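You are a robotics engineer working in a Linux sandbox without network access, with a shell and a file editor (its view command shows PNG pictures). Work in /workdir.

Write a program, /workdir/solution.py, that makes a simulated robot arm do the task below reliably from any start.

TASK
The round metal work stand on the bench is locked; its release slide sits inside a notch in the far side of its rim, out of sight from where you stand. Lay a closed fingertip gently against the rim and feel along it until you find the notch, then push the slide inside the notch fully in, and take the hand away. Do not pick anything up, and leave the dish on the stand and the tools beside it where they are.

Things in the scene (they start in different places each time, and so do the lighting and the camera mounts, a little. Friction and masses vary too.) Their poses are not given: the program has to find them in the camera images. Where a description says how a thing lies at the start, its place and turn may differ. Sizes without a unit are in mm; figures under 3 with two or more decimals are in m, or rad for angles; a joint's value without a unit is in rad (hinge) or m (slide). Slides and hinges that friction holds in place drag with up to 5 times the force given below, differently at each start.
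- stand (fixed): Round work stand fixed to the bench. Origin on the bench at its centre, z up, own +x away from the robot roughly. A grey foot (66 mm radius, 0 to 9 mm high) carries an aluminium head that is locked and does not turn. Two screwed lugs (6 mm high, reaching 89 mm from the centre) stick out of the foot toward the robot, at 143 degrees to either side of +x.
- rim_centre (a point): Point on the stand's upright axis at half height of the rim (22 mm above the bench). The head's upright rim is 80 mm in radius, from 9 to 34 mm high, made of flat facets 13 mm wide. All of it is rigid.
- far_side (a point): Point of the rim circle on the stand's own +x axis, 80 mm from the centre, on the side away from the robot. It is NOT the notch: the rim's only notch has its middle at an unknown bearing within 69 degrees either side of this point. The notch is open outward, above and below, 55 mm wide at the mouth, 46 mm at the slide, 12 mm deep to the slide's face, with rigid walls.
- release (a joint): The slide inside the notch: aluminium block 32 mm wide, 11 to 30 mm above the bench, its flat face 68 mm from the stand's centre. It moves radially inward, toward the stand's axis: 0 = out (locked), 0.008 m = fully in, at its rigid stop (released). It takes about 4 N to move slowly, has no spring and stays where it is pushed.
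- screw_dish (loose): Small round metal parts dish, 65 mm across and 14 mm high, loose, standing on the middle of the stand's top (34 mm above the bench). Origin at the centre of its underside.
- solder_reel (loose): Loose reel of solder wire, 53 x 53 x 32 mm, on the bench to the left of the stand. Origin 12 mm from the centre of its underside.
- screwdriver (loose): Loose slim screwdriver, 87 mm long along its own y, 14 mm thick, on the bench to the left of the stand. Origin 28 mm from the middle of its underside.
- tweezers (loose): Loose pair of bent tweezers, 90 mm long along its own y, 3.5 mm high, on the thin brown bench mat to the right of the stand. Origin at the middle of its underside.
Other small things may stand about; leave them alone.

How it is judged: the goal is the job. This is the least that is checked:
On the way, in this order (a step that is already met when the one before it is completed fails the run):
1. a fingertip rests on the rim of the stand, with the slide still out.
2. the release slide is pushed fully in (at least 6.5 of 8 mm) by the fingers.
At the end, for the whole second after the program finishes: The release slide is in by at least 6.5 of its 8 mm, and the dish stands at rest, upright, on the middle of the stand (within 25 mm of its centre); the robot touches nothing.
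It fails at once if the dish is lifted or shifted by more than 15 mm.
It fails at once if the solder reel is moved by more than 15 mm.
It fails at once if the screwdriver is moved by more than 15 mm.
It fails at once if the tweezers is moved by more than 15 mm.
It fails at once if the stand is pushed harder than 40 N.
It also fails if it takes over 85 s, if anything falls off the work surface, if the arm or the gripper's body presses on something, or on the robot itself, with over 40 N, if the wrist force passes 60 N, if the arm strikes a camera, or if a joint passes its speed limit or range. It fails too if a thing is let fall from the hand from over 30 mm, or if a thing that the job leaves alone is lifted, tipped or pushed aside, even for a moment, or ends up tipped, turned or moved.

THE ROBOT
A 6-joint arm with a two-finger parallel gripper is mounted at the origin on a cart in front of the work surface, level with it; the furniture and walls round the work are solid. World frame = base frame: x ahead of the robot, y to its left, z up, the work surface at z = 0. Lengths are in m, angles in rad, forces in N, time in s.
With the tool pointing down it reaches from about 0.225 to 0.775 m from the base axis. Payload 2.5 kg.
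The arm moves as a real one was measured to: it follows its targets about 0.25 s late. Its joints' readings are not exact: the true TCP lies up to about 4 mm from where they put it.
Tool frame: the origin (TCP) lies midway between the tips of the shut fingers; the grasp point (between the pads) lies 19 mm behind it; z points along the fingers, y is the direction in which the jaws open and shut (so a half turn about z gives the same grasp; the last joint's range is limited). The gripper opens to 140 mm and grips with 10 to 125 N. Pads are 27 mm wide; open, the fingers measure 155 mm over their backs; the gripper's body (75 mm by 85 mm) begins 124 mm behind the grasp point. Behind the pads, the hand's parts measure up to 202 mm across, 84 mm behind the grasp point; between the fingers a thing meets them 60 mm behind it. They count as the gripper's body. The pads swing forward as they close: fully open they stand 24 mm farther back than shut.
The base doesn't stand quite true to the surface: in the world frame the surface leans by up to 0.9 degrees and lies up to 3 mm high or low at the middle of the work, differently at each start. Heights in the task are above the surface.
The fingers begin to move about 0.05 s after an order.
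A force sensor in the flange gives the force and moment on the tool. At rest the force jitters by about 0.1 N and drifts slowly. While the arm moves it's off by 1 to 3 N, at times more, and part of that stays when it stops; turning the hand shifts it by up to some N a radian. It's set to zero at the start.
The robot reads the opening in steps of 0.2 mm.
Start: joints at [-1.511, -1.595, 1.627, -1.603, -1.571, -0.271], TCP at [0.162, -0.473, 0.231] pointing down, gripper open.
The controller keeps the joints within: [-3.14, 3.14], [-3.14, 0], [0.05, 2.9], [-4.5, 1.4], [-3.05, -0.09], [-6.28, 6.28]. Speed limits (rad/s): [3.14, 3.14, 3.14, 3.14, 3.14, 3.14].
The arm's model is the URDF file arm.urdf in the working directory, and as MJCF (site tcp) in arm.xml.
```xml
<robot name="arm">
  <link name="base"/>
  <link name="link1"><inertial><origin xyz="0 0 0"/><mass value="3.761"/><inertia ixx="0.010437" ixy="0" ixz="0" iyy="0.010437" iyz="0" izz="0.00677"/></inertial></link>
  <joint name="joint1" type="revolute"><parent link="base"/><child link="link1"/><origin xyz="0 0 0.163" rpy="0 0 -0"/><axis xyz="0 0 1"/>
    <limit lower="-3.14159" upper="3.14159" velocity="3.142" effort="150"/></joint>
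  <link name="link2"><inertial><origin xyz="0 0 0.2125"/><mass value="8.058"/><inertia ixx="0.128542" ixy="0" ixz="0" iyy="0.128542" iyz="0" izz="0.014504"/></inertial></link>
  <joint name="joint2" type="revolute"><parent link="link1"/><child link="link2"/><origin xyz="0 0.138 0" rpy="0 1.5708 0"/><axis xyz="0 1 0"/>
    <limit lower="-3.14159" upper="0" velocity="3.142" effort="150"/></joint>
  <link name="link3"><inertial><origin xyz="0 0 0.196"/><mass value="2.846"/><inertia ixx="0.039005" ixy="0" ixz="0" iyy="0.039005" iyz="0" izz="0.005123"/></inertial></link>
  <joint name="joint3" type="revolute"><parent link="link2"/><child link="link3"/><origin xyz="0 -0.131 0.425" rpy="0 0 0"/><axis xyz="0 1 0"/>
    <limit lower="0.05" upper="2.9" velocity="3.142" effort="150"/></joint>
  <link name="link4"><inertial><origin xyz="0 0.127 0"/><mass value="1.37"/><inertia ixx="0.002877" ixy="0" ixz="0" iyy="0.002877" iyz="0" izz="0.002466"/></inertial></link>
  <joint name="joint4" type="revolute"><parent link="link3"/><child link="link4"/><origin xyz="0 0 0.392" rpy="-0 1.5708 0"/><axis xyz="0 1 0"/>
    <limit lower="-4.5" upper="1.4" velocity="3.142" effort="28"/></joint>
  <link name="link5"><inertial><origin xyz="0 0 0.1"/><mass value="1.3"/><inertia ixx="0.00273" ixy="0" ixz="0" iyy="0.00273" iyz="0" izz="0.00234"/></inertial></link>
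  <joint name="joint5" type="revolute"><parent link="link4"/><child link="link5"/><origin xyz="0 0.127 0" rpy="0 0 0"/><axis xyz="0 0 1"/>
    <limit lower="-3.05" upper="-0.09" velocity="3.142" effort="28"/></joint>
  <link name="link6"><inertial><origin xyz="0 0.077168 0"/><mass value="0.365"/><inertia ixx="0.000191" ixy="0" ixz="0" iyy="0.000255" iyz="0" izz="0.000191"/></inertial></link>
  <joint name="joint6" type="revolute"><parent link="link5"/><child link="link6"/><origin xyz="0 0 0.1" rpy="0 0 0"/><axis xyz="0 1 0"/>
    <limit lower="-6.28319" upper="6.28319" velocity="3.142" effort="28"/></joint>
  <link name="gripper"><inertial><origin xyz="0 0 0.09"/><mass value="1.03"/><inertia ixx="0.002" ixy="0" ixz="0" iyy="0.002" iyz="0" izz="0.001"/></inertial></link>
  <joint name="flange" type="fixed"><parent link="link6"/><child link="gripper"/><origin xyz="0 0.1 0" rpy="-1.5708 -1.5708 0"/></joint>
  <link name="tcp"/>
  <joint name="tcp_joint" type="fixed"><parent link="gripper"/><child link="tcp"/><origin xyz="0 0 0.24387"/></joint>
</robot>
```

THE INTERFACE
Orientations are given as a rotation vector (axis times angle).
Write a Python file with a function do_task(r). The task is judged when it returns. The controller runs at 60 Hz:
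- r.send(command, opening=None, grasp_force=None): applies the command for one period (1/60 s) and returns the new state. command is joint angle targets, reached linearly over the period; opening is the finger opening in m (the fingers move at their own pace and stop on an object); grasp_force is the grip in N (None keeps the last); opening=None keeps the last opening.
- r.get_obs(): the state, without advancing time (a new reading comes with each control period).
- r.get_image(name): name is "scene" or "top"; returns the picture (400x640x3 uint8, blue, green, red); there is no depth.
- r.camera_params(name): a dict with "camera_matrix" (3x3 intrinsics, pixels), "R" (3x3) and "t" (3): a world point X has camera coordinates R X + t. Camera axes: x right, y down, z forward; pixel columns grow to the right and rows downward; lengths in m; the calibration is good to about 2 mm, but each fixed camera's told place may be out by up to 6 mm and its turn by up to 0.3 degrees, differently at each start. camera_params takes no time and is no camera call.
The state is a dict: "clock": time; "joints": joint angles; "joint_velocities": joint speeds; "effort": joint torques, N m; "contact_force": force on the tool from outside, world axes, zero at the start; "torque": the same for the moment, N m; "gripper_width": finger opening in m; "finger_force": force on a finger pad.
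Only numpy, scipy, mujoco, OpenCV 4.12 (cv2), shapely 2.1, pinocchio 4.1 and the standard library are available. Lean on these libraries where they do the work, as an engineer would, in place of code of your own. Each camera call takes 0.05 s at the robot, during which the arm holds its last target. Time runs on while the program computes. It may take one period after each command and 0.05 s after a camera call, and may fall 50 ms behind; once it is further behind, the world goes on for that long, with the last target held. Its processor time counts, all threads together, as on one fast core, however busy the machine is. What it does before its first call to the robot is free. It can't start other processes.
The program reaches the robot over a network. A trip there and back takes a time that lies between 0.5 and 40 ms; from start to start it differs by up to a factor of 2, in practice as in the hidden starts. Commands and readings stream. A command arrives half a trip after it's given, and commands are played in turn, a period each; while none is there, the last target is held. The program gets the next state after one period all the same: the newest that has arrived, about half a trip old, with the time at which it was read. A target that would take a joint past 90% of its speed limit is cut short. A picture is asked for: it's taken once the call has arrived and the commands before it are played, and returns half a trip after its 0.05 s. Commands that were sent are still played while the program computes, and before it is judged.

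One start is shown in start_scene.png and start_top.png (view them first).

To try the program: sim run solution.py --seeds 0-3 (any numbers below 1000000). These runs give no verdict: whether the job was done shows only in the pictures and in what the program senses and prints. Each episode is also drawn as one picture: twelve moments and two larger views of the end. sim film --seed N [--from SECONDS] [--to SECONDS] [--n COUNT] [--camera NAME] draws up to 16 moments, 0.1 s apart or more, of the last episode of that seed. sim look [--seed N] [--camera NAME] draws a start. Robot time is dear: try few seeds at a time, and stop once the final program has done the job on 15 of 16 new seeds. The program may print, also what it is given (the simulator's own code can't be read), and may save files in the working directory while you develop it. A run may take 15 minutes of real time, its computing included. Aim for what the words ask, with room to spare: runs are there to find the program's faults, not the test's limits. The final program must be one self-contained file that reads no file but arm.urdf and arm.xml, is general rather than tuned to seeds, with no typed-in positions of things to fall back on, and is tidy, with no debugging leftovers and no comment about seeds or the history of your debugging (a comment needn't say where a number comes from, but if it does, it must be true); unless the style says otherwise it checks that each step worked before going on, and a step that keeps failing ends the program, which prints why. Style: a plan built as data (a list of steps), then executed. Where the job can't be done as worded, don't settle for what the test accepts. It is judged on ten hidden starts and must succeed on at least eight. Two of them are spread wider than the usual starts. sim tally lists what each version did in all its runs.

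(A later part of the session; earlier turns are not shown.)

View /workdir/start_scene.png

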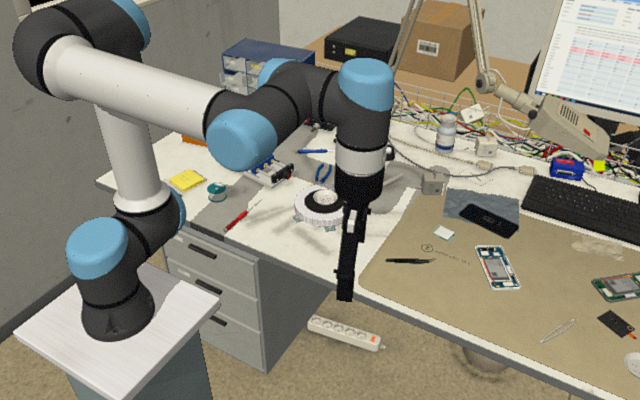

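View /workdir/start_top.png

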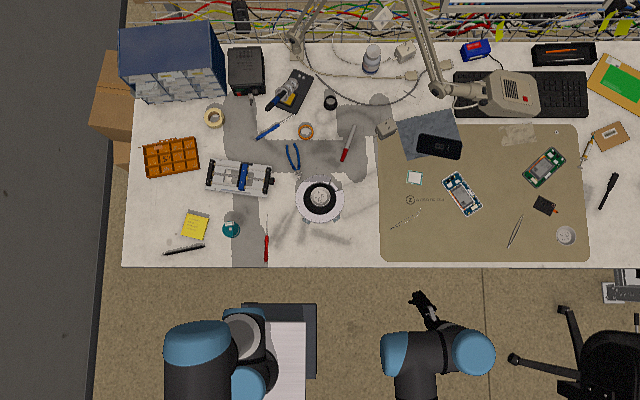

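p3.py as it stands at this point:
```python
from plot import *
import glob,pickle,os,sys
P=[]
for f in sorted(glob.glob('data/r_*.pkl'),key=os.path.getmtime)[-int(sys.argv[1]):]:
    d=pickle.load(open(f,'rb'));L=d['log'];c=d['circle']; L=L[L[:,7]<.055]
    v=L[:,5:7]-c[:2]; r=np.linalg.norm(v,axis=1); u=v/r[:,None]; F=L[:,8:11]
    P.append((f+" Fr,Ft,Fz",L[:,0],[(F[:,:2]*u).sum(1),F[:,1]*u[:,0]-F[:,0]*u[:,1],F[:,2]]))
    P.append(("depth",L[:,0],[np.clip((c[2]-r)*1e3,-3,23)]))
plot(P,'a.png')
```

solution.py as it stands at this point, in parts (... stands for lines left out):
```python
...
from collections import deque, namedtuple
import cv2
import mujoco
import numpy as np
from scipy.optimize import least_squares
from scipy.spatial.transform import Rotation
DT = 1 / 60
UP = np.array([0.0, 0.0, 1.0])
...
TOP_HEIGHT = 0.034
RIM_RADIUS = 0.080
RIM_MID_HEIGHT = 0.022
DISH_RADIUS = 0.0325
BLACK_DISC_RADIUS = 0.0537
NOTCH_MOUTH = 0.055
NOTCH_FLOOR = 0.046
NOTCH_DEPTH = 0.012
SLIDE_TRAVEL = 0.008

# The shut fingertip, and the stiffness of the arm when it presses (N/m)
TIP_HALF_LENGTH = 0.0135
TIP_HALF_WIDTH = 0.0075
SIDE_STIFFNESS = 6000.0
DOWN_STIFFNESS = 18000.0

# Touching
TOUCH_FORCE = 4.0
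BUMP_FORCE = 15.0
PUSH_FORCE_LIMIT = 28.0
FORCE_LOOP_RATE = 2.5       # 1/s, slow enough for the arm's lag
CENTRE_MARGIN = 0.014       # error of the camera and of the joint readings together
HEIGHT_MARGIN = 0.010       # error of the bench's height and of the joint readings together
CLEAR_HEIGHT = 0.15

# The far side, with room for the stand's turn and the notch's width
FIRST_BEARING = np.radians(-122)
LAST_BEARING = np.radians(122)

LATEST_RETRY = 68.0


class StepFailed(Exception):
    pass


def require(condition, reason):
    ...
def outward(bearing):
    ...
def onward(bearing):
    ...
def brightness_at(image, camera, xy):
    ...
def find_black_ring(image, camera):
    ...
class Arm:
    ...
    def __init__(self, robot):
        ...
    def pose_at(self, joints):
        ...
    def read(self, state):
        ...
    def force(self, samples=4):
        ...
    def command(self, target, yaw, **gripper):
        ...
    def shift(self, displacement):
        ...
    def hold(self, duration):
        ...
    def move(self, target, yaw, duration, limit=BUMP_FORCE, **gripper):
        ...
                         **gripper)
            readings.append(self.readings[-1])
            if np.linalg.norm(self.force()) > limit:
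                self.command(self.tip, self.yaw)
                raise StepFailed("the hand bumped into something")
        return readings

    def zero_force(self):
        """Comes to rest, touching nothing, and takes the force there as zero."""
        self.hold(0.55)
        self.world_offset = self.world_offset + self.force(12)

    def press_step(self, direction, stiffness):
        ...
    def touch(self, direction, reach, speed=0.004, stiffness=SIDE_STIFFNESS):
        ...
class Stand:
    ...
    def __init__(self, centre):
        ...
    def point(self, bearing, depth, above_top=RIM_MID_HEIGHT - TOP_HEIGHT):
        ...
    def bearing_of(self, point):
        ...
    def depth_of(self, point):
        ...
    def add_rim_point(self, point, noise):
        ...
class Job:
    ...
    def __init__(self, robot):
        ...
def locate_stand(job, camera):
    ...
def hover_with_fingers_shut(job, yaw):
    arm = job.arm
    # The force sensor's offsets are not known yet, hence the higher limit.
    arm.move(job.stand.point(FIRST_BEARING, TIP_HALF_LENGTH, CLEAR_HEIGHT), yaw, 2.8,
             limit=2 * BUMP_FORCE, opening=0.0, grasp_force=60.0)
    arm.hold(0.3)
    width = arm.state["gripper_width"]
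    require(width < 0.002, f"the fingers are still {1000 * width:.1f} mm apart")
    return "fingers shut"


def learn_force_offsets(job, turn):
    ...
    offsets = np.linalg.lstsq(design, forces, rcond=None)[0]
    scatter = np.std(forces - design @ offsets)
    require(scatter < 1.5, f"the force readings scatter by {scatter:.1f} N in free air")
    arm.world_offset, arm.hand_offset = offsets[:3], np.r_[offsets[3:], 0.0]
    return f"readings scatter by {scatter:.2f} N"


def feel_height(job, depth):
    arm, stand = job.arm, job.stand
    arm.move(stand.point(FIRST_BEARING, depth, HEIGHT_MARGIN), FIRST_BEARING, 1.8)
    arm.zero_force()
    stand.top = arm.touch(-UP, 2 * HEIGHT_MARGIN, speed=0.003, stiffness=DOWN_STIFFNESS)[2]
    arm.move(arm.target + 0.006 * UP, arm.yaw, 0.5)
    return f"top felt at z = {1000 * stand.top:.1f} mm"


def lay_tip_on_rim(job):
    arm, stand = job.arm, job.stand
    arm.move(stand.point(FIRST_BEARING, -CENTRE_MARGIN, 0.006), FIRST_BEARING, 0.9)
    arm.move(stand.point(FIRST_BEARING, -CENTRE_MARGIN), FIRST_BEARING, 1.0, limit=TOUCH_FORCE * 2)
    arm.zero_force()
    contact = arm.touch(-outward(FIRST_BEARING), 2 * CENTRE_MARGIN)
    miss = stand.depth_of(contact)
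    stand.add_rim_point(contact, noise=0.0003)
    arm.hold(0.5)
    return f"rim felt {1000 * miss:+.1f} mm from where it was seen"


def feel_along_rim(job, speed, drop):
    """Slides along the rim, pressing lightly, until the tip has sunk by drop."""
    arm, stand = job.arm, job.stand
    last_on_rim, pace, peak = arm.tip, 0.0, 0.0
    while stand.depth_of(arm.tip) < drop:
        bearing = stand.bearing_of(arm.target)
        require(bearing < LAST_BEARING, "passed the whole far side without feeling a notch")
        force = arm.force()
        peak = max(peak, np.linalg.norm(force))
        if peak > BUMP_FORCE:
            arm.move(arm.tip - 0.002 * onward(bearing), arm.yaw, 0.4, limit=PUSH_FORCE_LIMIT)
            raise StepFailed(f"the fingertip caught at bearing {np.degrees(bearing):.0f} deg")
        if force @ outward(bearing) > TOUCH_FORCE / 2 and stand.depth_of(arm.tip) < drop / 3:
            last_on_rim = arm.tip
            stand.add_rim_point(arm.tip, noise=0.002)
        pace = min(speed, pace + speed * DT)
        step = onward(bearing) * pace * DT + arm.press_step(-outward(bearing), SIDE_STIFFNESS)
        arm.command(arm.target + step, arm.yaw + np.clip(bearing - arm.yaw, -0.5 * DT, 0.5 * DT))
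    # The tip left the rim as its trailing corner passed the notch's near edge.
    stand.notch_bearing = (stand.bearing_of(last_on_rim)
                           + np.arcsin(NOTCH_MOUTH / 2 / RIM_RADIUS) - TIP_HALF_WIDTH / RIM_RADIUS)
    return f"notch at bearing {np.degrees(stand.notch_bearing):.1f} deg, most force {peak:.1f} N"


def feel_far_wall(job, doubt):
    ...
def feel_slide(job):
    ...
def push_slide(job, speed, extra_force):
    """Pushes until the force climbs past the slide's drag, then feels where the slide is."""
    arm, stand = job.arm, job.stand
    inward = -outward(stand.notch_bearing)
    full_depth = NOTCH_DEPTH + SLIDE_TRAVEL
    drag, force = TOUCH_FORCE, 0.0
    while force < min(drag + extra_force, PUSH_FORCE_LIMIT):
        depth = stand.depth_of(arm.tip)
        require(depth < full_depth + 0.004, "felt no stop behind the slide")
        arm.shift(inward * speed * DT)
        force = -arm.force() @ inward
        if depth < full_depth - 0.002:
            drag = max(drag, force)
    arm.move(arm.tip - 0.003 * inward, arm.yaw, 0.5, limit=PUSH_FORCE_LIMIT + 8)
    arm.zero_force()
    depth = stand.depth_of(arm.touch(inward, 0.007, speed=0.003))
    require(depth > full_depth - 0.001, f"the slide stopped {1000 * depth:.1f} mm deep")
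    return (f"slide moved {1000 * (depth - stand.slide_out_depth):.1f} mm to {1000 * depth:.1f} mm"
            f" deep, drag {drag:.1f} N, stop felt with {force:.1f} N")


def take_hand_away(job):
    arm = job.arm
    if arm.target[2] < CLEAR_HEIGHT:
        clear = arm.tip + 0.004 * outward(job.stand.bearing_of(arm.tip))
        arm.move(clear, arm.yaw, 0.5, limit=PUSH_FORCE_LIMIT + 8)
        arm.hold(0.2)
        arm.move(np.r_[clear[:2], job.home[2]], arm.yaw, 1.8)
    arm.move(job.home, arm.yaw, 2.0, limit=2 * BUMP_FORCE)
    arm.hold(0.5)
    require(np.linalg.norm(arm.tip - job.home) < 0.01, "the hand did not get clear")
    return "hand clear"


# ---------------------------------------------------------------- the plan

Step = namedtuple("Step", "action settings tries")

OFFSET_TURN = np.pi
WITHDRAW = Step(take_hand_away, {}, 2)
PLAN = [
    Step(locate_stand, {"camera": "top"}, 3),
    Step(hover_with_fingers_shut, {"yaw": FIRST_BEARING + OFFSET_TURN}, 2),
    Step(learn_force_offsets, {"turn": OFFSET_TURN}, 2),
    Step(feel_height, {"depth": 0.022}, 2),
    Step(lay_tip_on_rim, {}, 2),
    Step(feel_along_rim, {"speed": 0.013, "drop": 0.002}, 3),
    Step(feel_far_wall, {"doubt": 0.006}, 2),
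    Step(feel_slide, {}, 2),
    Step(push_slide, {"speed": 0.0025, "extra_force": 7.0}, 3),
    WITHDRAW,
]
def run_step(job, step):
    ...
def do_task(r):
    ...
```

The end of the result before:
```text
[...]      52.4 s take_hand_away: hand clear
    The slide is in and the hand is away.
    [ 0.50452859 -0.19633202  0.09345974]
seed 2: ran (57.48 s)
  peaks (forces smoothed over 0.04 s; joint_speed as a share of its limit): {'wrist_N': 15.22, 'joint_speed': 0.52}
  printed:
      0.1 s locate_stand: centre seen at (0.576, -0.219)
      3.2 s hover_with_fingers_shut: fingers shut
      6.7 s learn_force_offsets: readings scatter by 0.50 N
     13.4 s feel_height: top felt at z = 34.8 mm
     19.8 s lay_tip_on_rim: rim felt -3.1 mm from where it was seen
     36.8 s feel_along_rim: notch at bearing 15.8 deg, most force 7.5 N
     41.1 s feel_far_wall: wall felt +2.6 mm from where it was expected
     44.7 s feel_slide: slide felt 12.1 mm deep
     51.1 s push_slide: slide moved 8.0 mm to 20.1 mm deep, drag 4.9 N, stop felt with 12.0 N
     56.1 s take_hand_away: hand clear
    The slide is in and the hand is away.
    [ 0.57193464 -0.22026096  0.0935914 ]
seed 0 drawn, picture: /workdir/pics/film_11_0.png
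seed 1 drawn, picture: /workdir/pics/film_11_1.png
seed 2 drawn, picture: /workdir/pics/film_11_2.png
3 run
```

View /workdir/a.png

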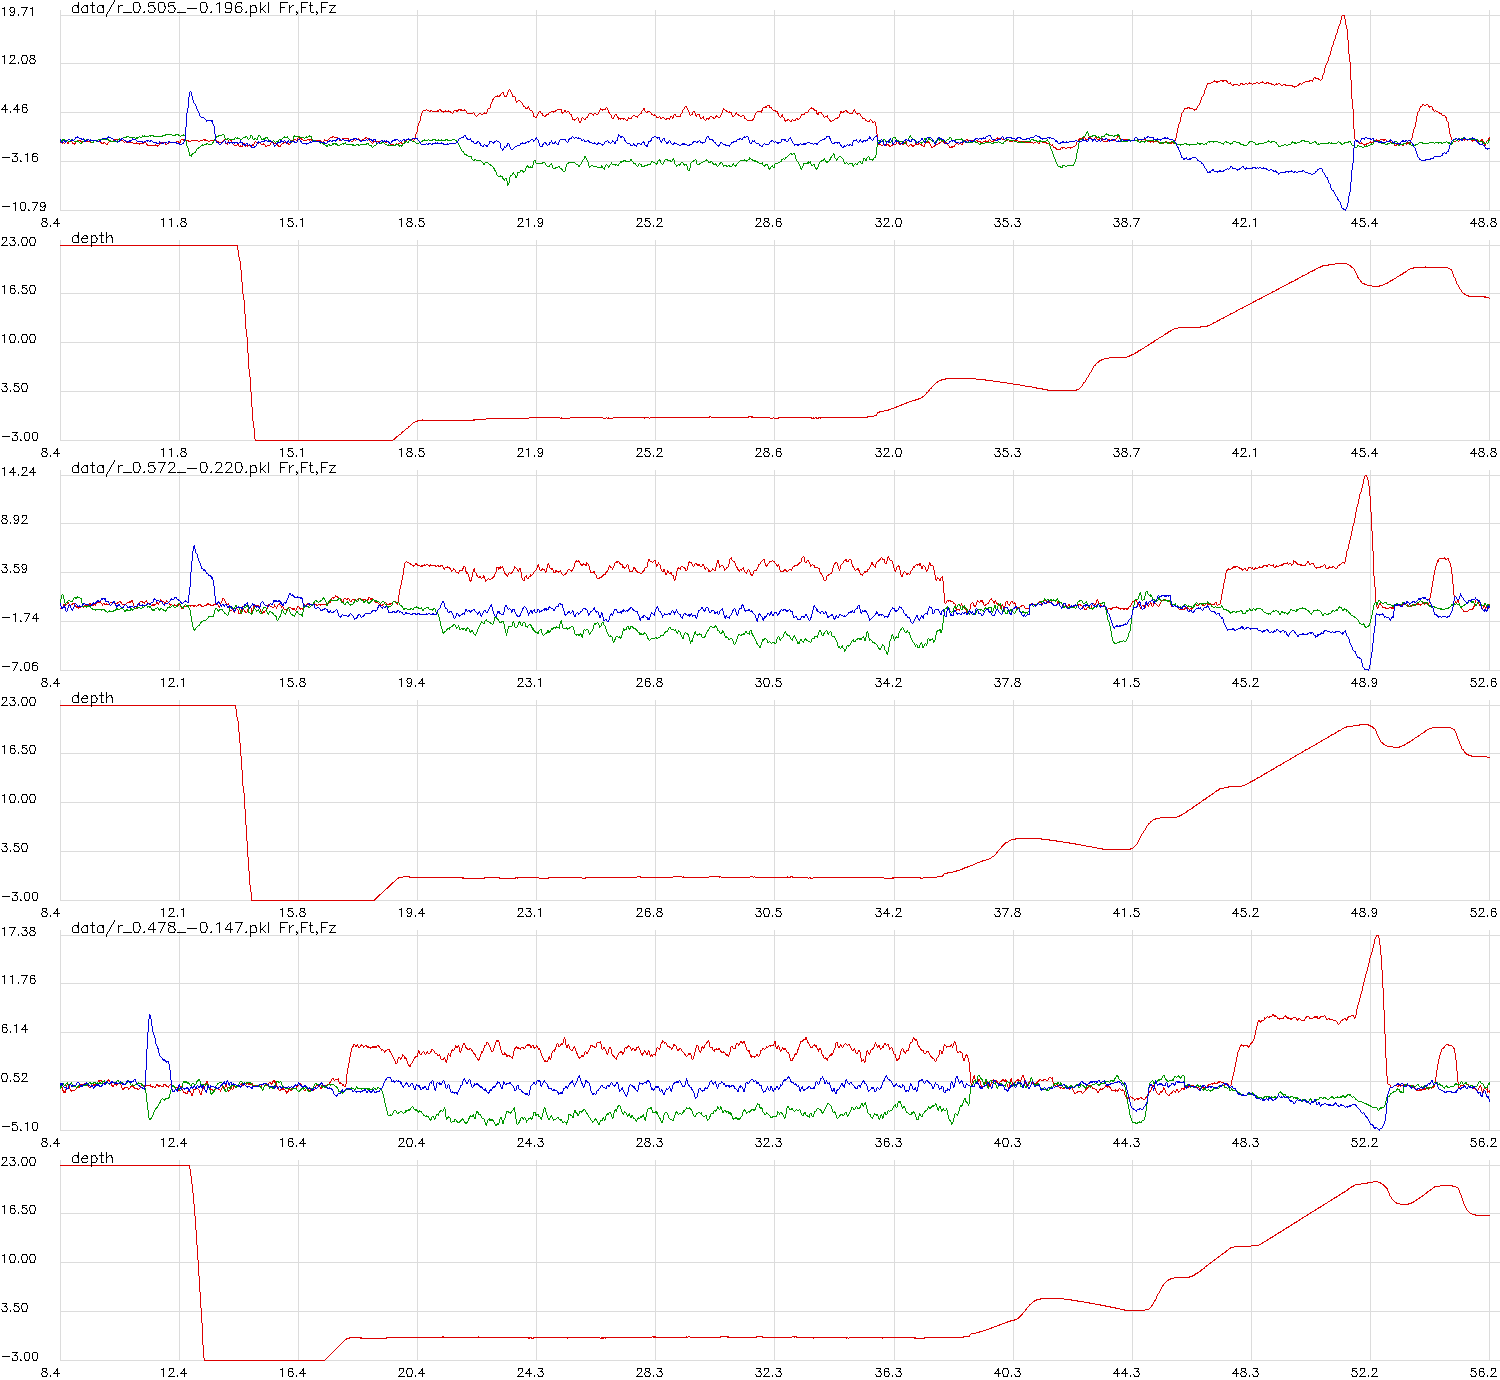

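```bash
cd /workdir; python3 - <<'E'
s=open('solution.py').read()
def rep(a,b):
    global s
    assert s.count(a)==1,a
    s=s.replace(a,b)
rep("TIP_HALF_WIDTH = 0.0075","TIP_HALF_WIDTH = 0.006")
rep("PUSH_FORCE_LIMIT = 28.0","PUSH_FORCE_LIMIT = 30.0")
rep("def feel_along_rim(job, speed, drop):\n    \"\"\"Slides along the rim, pressing lightly, until the tip has sunk by drop.\"\"\"",
'''def feel_along_rim(job, speed, run_up, drop):
    """Slides along the rim, pressing lightly, until the tip has sunk by drop.

    The slow run-up lets the estimate of the rim's circle settle before full speed.
    """''')
rep("pace + speed * DT)","pace + speed / run_up * DT)")
rep("noise=0.002)","noise=0.001)")
rep('{"speed": 0.013, "drop": 0.002}','{"speed": 0.013, "run_up": 3.5, "drop": 0.002}')
a=s.index("    drag, force = TOUCH_FORCE, 0.0"); b=s.index("    arm.zero_force()\n    depth = stand.depth_of(arm.touch(inward")
s=s[:a]+'''    drag, force, at_stop = 0.0, 0.0, False
    while not at_stop and np.linalg.norm(arm.force()) < PUSH_FORCE_LIMIT:
        arm.shift(inward * speed * DT)
        depth, force = stand.depth_of(arm.tip), -arm.force() @ inward
        require(depth < full_depth + 0.004, "felt no stop behind the slide")
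        if depth < full_depth - 0.002:
            drag = max(drag, force)
        at_stop = depth > full_depth - 0.0005 and force > drag + extra_force
    arm.back_off(-0.003 * inward)
'''+s[b:]
rep('''    def zero_force(self):''','''    def back_off(self, displacement):
        """Stops pressing at once, then moves clear by displacement."""
        self.command(self.tip, self.yaw)
        self.move(self.target + displacement, self.yaw, 0.5, limit=np.inf)

    def zero_force(self):''')
rep("arm.move(arm.tip - 0.002 * onward(bearing), arm.yaw, 0.4, limit=PUSH_FORCE_LIMIT)","arm.back_off(-0.002 * onward(bearing))")
rep("    arm.move(arm.target + 0.006 * UP, arm.yaw, 0.5)\n","    arm.back_off(0.006 * UP)\n")
rep('''        clear = arm.tip + 0.004 * outward(job.stand.bearing_of(arm.tip))
        arm.move(clear, arm.yaw, 0.5, limit=PUSH_FORCE_LIMIT + 8)
''','''        arm.back_off(0.004 * outward(job.stand.bearing_of(arm.tip)))
''')
rep("np.r_[clear[:2], job.home[2]]","np.r_[arm.target[:2], job.home[2]]")
rep('"extra_force": 7.0','"extra_force": 6.0')
open('solution.py','w').write(s)
E
cat > inj.py <<'E'

_f=find_black_ring
def find_black_ring(i,c):
    x=_f(i,c); sg=1 if int(x[0]*1000)%2 else -1; e=sg*0.011*onward(FIRST_BEARING)[:2]; print("inject",e); return x+e
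E
cat solution.py devtail.py inj.py > dev.py; sim run dev.py --seeds 3-6; python3 p3.py 4
cat > p4.py <<'E'
import pickle,glob,cv2,numpy as np,os,sys
def ortho(img,p,c,half,res,z):
    n=int(2*half/res); g=(np.arange(n)-n/2+.5)*res
    X=c[0]-g[:,None]+0*g[None]; Y=c[1]-g[None]+0*g[:,None]
    P=np.stack([X,Y,0*X+z],-1)@p['R'].T+p['t']; P=P@p['camera_matrix'].T
    return cv2.remap(img,(P[...,0]/P[...,2]).astype('f'),(P[...,1]/P[...,2]).astype('f'),cv2.INTER_CUBIC)
R=[]
for f in sorted(glob.glob('data/r_*.pkl'),key=os.path.getmtime)[-int(sys.argv[1]):]:
    d=pickle.load(open(f,'rb')); a,b=[ortho(d[k],d['p'],d['circle'],.3,.0015,.034) for k in 'ab']
    R.append(np.vstack([a,b,cv2.convertScaleAbs(cv2.absdiff(a,b),alpha=3)]))
cv2.imwrite('b.png',np.hstack(R))
E
python3 p4.py 4
```

View /workdir/a.png

View /workdir/b.png

```text
seed 3: ran (54.71 s)
  peaks (forces smoothed over 0.04 s; joint_speed as a share of its limit): {'wrist_N': 23.52, 'joint_speed': 0.52}
  printed:
    inject [-0.00932853  0.00582911]
      0.1 s locate_stand: centre seen at (0.477, -0.278)
      3.2 s hover_with_fingers_shut: fingers shut
      6.7 s learn_force_offsets: readings scatter by 0.45 N
     14.5 s feel_height: top felt at z = 31.7 mm
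     22.7 s lay_tip_on_rim: rim felt +4.6 mm from where it was seen
     34.0 s feel_along_rim: notch at bearing -47.2 deg, most force 7.7 N
     37.6 s feel_far_wall: wall felt -0.3 mm from where it was expected
     41.1 s feel_slide: slide felt 11.9 mm deep
     48.3 s push_slide: slide moved 8.0 mm to 19.9 mm deep, drag 12.8 N, stop felt with 18.9 N
     53.4 s take_hand_away: hand clear
    The slide is in and the hand is away.
    [ 0.48752934 -0.27929388  0.09312289]
seed 4: ran (58.01 s)
  peaks (forces smoothed over 0.04 s; joint_speed as a share of its limit): {'wrist_N': 17.71, 'joint_speed': 0.52}
  printed:
    inject [ 0.00932853 -0.00582911]
      0.1 s locate_stand: centre seen at (0.529, -0.242)
      3.2 s hover_with_fingers_shut: fingers shut
      6.7 s learn_force_offsets: readings scatter by 0.47 N
     12.0 s feel_height: top felt at z = 39.2 mm
     19.6 s lay_tip_on_rim: rim felt +2.2 mm from where it was seen
     37.0 s feel_along_rim: notch at bearing 11.2 deg, most force 7.4 N
     40.7 s feel_far_wall: wall felt -0.1 mm from where it was expected
     44.6 s feel_slide: slide felt 12.0 mm deep
     51.6 s push_slide: slide moved 8.1 mm to 20.1 mm deep, drag 10.1 N, stop felt with 16.3 N
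     56.6 s take_hand_away: hand clear
    The slide is in and the hand is away.
    [ 0.52611209 -0.2378485   0.09376301]
seed 5: ran (48.85 s)
  peaks (forces smoothed over 0.04 s; joint_speed as a share of its limit): {'wrist_N': 22.3, 'joint_speed': 0.52}
  printed:
    inject [ 0.00932853 -0.00582911]
      0.1 s locate_stand: centre seen at (0.453, -0.251)
      3.2 s hover_with_fingers_shut: fingers shut
      6.7 s learn_force_offsets: readings scatter by 0.48 N
     14.0 s feel_height: top felt at z = 33.5 mm
     21.4 s lay_tip_on_rim: rim felt +1.2 mm from where it was seen
     28.4 s feel_along_rim: notch at bearing -68.7 deg, most force 6.0 N
     32.1 s feel_far_wall: wall felt +0.1 mm from where it was expected
     35.6 s feel_slide: slide felt 12.0 mm deep
     42.5 s push_slide: slide moved 8.0 mm to 20.0 mm deep, drag 11.9 N, stop felt with 18.1 N
     47.5 s take_hand_away: hand clear
    The slide is in and the hand is away.
    [ 0.44630297 -0.24622329  0.09314024]
seed 6: ran (65.82 s)
  peaks (forces smoothed over 0.04 s; joint_speed as a share of its limit): {'wrist_N': 20.66, 'joint_speed': 0.52}
  printed:
    inject [-0.00932853  0.00582911]
      0.1 s locate_stand: centre seen at (0.447, -0.275)
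      3.2 s hover_with_fingers_shut: fingers shut
      6.7 s learn_force_offsets: readings scatter by 0.46 N
     12.2 s feel_height: top felt at z = 38.8 mm
     19.6 s lay_tip_on_rim: rim felt +1.6 mm from where it was seen
     45.1 s feel_along_rim: notch at bearing 66.3 deg, most force 7.1 N
     48.8 s feel_far_wall: wall felt +0.4 mm from where it was expected
     52.4 s feel_slide: slide felt 12.3 mm deep
     59.4 s push_slide: slide moved 8.1 mm to 20.3 mm deep, drag 12.7 N, stop felt with 18.8 N
     64.5 s take_hand_away: hand clear
    The slide is in and the hand is away.
    [ 0.45606991 -0.27870549  0.09371529]
seed 3 drawn, picture: /workdir/pics/film_15_3.png
seed 4 drawn, picture: /workdir/pics/film_15_4.png
seed 5 drawn, picture: /workdir/pics/film_15_5.png
seed 6 drawn, picture: /workdir/pics/film_15_6.png
4 run
```

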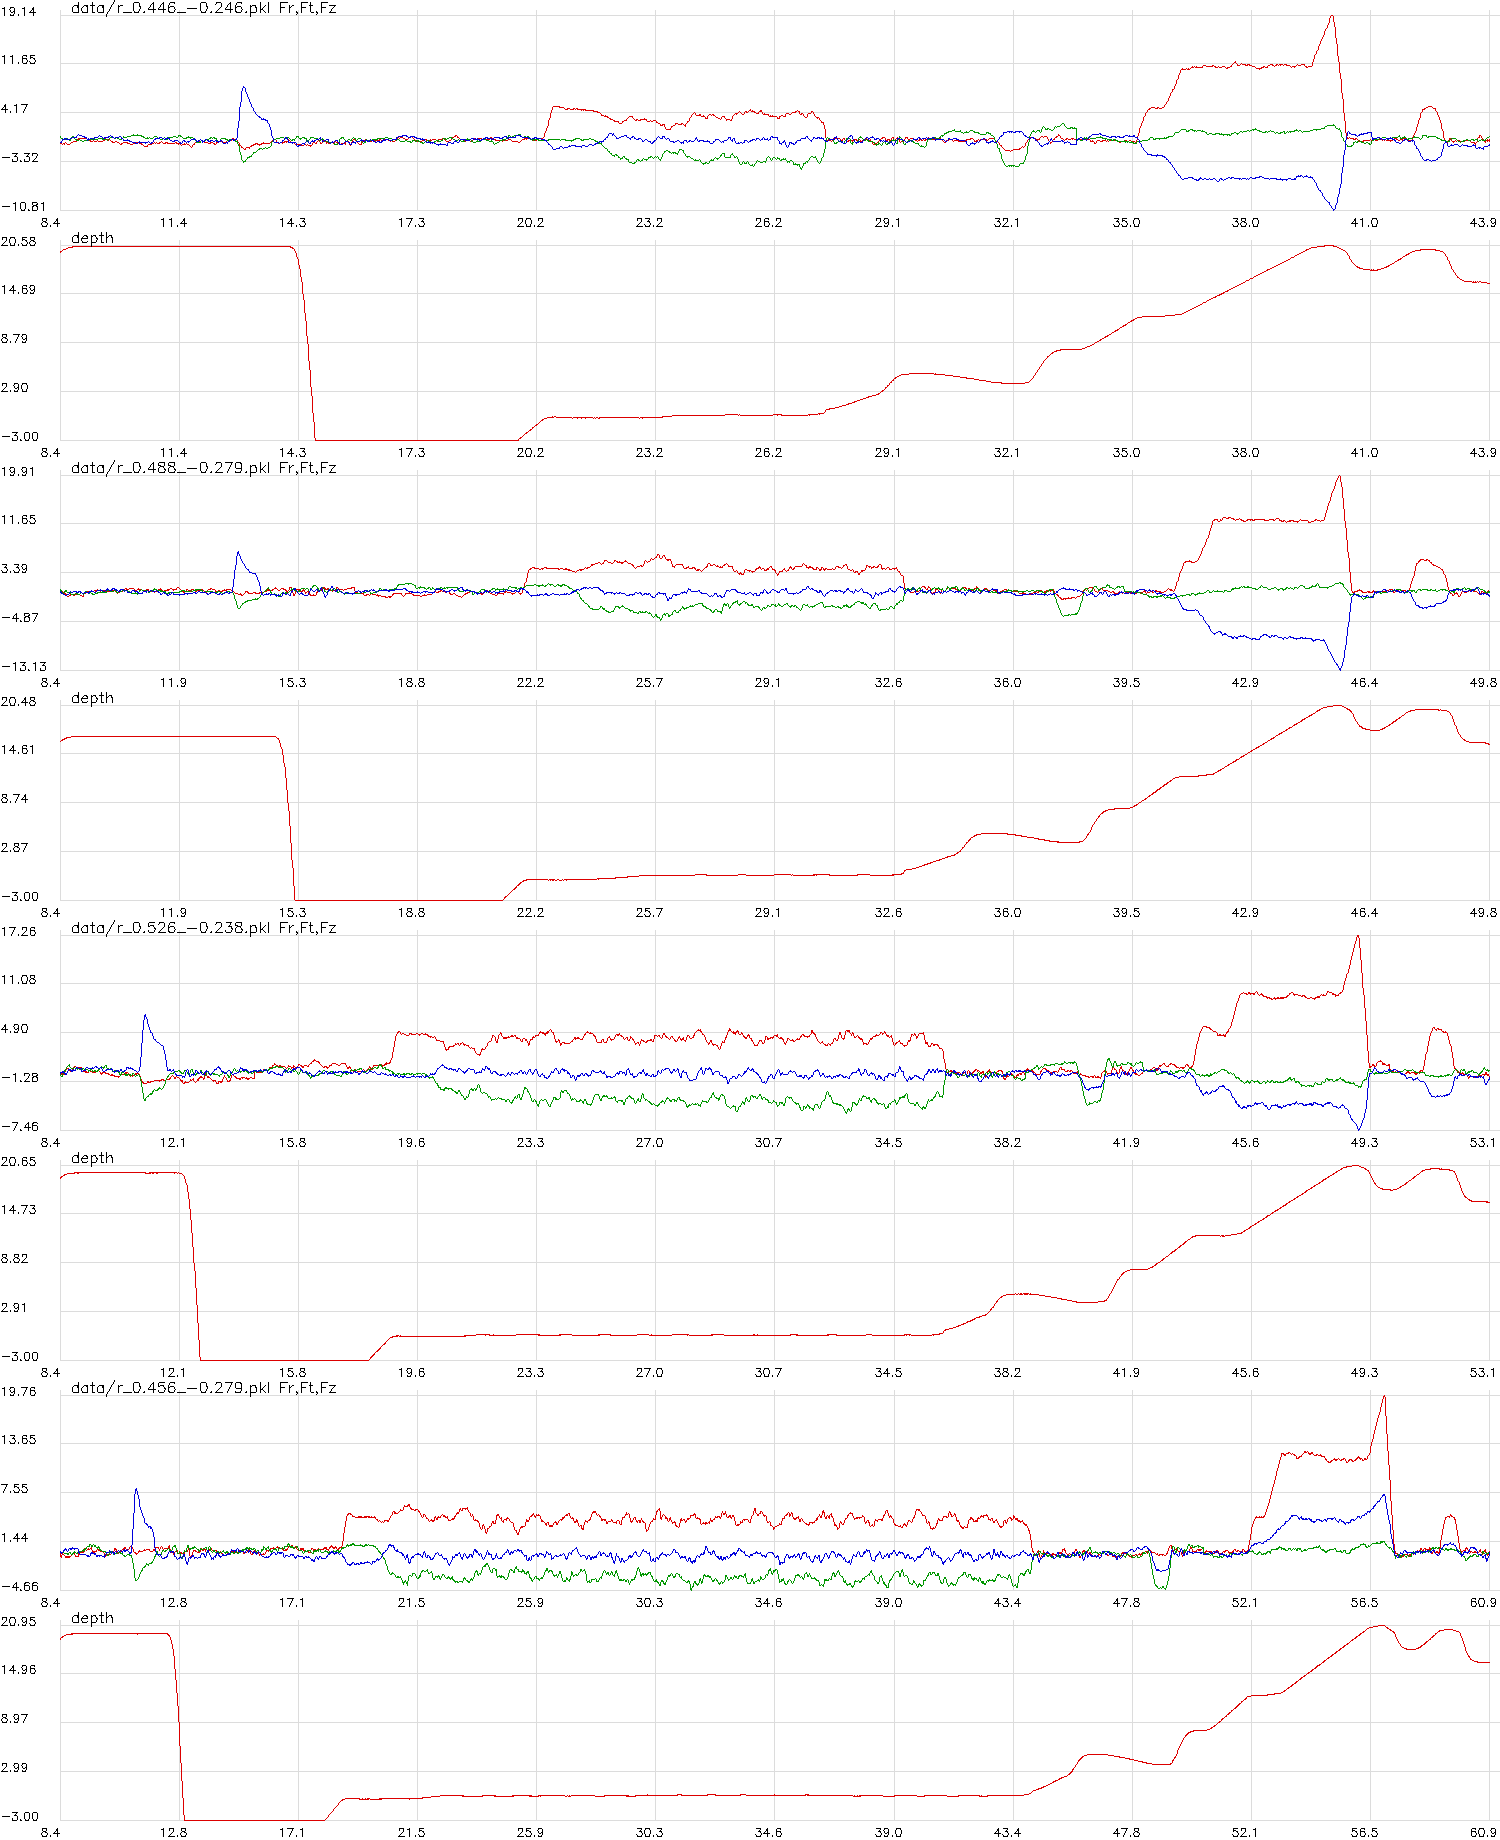

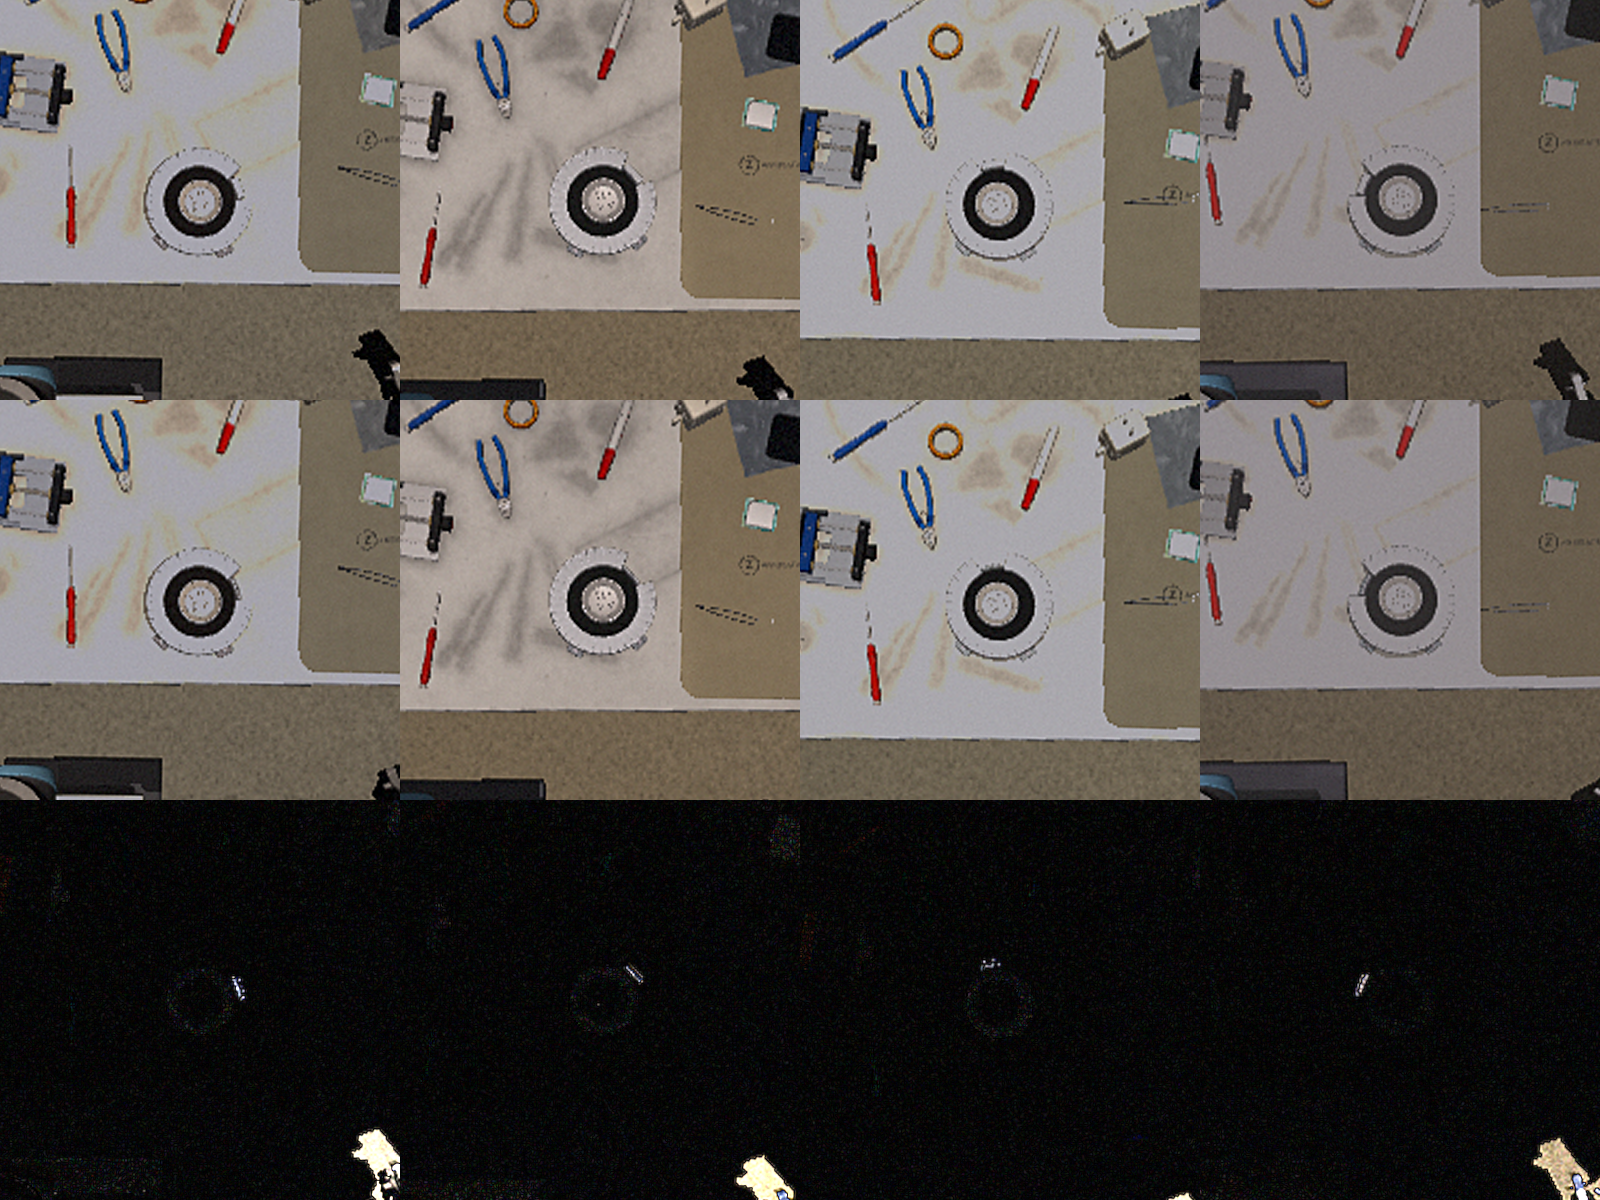

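```bash
cd /workdir; python3 - <<'E'
s=open('solution.py').read()
def rep(a,b):
    global s
    assert s.count(a)==1,a
    s=s.replace(a,b)
rep("CLEAR_HEIGHT = 0.15\n","HOVER_HEIGHT = 0.15         # above the stand's top\n")
rep("TIP_HALF_LENGTH, CLEAR_HEIGHT)","TIP_HALF_LENGTH, HOVER_HEIGHT)")
rep("if arm.target[2] < CLEAR_HEIGHT:","if arm.target[2] < TOP_HEIGHT + HOVER_HEIGHT / 2:")
rep("LATEST_RETRY = 68.0","LATEST_RETRY = 70.0         # no step is tried again after this time")
rep("def feel_height(job, depth):\n",'def feel_height(job, depth):\n    """Touches the stand\'s top between the dish and the rim."""\n')
open('solution.py','w').write(s)
E
sim run solution.py --seeds 100-107
```

```text
seed 100: ran (65.37 s)
  peaks (forces smoothed over 0.04 s; joint_speed as a share of its limit): {'wrist_N': 13.76, 'joint_speed': 0.52}
  printed:
      0.0 s locate_stand: centre seen at (0.522, -0.226)
      3.2 s hover_with_fingers_shut: fingers shut
      6.7 s learn_force_offsets: readings scatter by 0.45 N
     13.3 s feel_height: top felt at z = 35.4 mm
     22.6 s lay_tip_on_rim: rim felt +8.9 mm from where it was seen
     45.0 s feel_along_rim: notch at bearing 49.1 deg, most force 6.9 N
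     48.7 s feel_far_wall: wall felt +0.0 mm from where it was expected
     52.3 s feel_slide: slide felt 12.2 mm deep
     59.0 s push_slide: slide moved 8.1 mm to 20.3 mm deep, drag 7.6 N, stop felt with 13.7 N
     64.1 s take_hand_away: hand clear
    The slide is in and the hand is away.
seed 101: ran (54.65 s)
  peaks (forces smoothed over 0.04 s; joint_speed as a share of its limit): {'wrist_N': 23.97, 'joint_speed': 0.52}
  printed:
      0.0 s locate_stand: centre seen at (0.495, -0.264)
      3.2 s hover_with_fingers_shut: fingers shut
      6.7 s learn_force_offsets: readings scatter by 0.46 N
     13.8 s feel_height: top felt at z = 33.7 mm
     20.9 s lay_tip_on_rim: rim felt +0.1 mm from where it was seen
     33.9 s feel_along_rim: notch at bearing -26.7 deg, most force 6.8 N
     37.6 s feel_far_wall: wall felt -0.1 mm from where it was expected
     41.5 s feel_slide: slide felt 12.0 mm deep
     48.3 s push_slide: slide moved 8.1 mm to 20.1 mm deep, drag 13.6 N, stop felt with 19.8 N
     53.3 s take_hand_away: hand clear
    The slide is in and the hand is away.
seed 102: ran (58.05 s)
  peaks (forces smoothed over 0.04 s; joint_speed as a share of its limit): {'wrist_N': 20.8, 'joint_speed': 0.52}
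  printed:
      0.0 s locate_stand: centre seen at (0.484, -0.227)
      3.2 s hover_with_fingers_shut: fingers shut
      6.7 s learn_force_offsets: readings scatter by 0.46 N
     13.6 s feel_height: top felt at z = 34.2 mm
     19.0 s lay_tip_on_rim: rim felt -6.6 mm from where it was seen
     37.7 s feel_along_rim: notch at bearing 21.1 deg, most force 7.4 N
     41.3 s feel_far_wall: wall felt -0.2 mm from where it was expected
     44.8 s feel_slide: slide felt 12.1 mm deep
     51.7 s push_slide: slide moved 8.1 mm to 20.2 mm deep, drag 13.2 N, stop felt with 19.3 N
     56.7 s take_hand_away: hand clear
    The slide is in and the hand is away.
seed 103: ran (64.17 s)
  peaks (forces smoothed over 0.04 s; joint_speed as a share of its limit): {'wrist_N': 13.19, 'joint_speed': 0.52}
  printed:
      0.0 s locate_stand: centre seen at (0.485, -0.146)
      3.2 s hover_with_fingers_shut: fingers shut
      6.7 s learn_force_offsets: readings scatter by 0.43 N
     13.9 s feel_height: top felt at z = 33.6 mm
     18.8 s lay_tip_on_rim: rim felt -8.9 mm from where it was seen
     44.0 s feel_along_rim: notch at bearing 66.0 deg, most force 8.3 N
     47.6 s feel_far_wall: wall felt +0.0 mm from where it was expected
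     51.2 s feel_slide: slide felt 12.3 mm deep
     57.8 s push_slide: slide moved 8.0 mm to 20.3 mm deep, drag 6.7 N, stop felt with 12.9 N
     62.9 s take_hand_away: hand clear
    The slide is in and the hand is away.
seed 104: ran (54.93 s)
  peaks (forces smoothed over 0.04 s; joint_speed as a share of its limit): {'wrist_N': 22.55, 'joint_speed': 0.52}
  printed:
      0.0 s locate_stand: centre seen at (0.512, -0.290)
      3.2 s hover_with_fingers_shut: fingers shut
      6.7 s learn_force_offsets: readings scatter by 0.43 N
     13.5 s feel_height: top felt at z = 34.5 mm
     21.3 s lay_tip_on_rim: rim felt +3.0 mm from where it was seen
     34.1 s feel_along_rim: notch at bearing -34.4 deg, most force 7.6 N
     37.7 s feel_far_wall: wall felt +0.0 mm from where it was expected
     41.7 s feel_slide: slide felt 11.9 mm deep
     48.6 s push_slide: slide moved 8.1 mm to 20.0 mm deep, drag 13.5 N, stop felt with 19.9 N
     53.6 s take_hand_away: hand clear
    The slide is in and the hand is away.
seed 105: ran (52.17 s)
  peaks (forces smoothed over 0.04 s; joint_speed as a share of its limit): {'wrist_N': 23.0, 'joint_speed': 0.52}
  printed:
      0.0 s locate_stand: centre seen at (0.444, -0.118)
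      3.2 s hover_with_fingers_shut: fingers shut
      6.7 s learn_force_offsets: readings scatter by 0.45 N
     11.9 s feel_height: top felt at z = 39.7 mm
     16.4 s lay_tip_on_rim: rim felt -10.4 mm from where it was seen
     31.5 s feel_along_rim: notch at bearing -11.7 deg, most force 7.1 N
     35.1 s feel_far_wall: wall felt -0.1 mm from where it was expected
     39.0 s feel_slide: slide felt 11.9 mm deep
     45.8 s push_slide: slide moved 8.1 mm to 20.0 mm deep, drag 12.9 N, stop felt with 19.0 N
     50.9 s take_hand_away: hand clear
    The slide is in and the hand is away.
seed 106: ran (67.13 s)
  peaks (forces smoothed over 0.04 s; joint_speed as a share of its limit): {'wrist_N': 19.41, 'joint_speed': 0.52}
  printed:
      0.0 s locate_stand: centre seen at (0.466, -0.202)
      3.2 s hover_with_fingers_shut: fingers shut
      6.7 s learn_force_offsets: readings scatter by 0.45 N
     13.7 s feel_height: top felt at z = 34.2 mm
     21.9 s lay_tip_on_rim: rim felt +4.7 mm from where it was seen
     46.6 s feel_along_rim: notch at bearing 65.7 deg, most force 6.9 N
     50.2 s feel_far_wall: wall felt -0.2 mm from where it was expected
     53.8 s feel_slide: slide felt 12.3 mm deep
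     60.8 s push_slide: slide moved 8.1 mm to 20.3 mm deep, drag 12.8 N, stop felt with 18.9 N
     65.8 s take_hand_away: hand clear
    The slide is in and the hand is away.
seed 107: ran (57.8 s)
  peaks (forces smoothed over 0.04 s; joint_speed as a share of its limit): {'wrist_N': 22.58, 'joint_speed': 0.52}
  printed:
      0.0 s locate_stand: centre seen at (0.457, -0.229)
      3.2 s hover_with_fingers_shut: fingers shut
      6.7 s learn_force_offsets: readings scatter by 0.48 N
     13.1 s feel_height: top felt at z = 36.0 mm
     21.1 s lay_tip_on_rim: rim felt +3.9 mm from where it was seen
     37.2 s feel_along_rim: notch at bearing -0.6 deg, most force 7.0 N
     40.8 s feel_far_wall: wall felt -0.2 mm from where it was expected
     44.6 s feel_slide: slide felt 11.9 mm deep
     51.5 s push_slide: slide moved 8.1 mm to 20.1 mm deep, drag 13.1 N, stop felt with 19.3 N
     56.5 s take_hand_away: hand clear
    The slide is in and the hand is away.
seed 100 drawn, picture: /workdir/pics/film_23_100.png
seed 101 drawn, picture: /workdir/pics/film_23_101.png
seed 102 drawn, picture: /workdir/pics/film_23_102.png
seed 103 drawn, picture: /workdir/pics/film_23_103.png
seed 104 drawn, picture: /workdir/pics/film_23_104.png
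seed 105 drawn, picture: /workdir/pics/film_23_105.png
seed 106 drawn, picture: /workdir/pics/film_23_106.png
seed 107 drawn, picture: /workdir/pics/film_23_107.png
8 run
```

View /workdir/pics/film_23_105.png

View /workdir/pics/film_23_103.png

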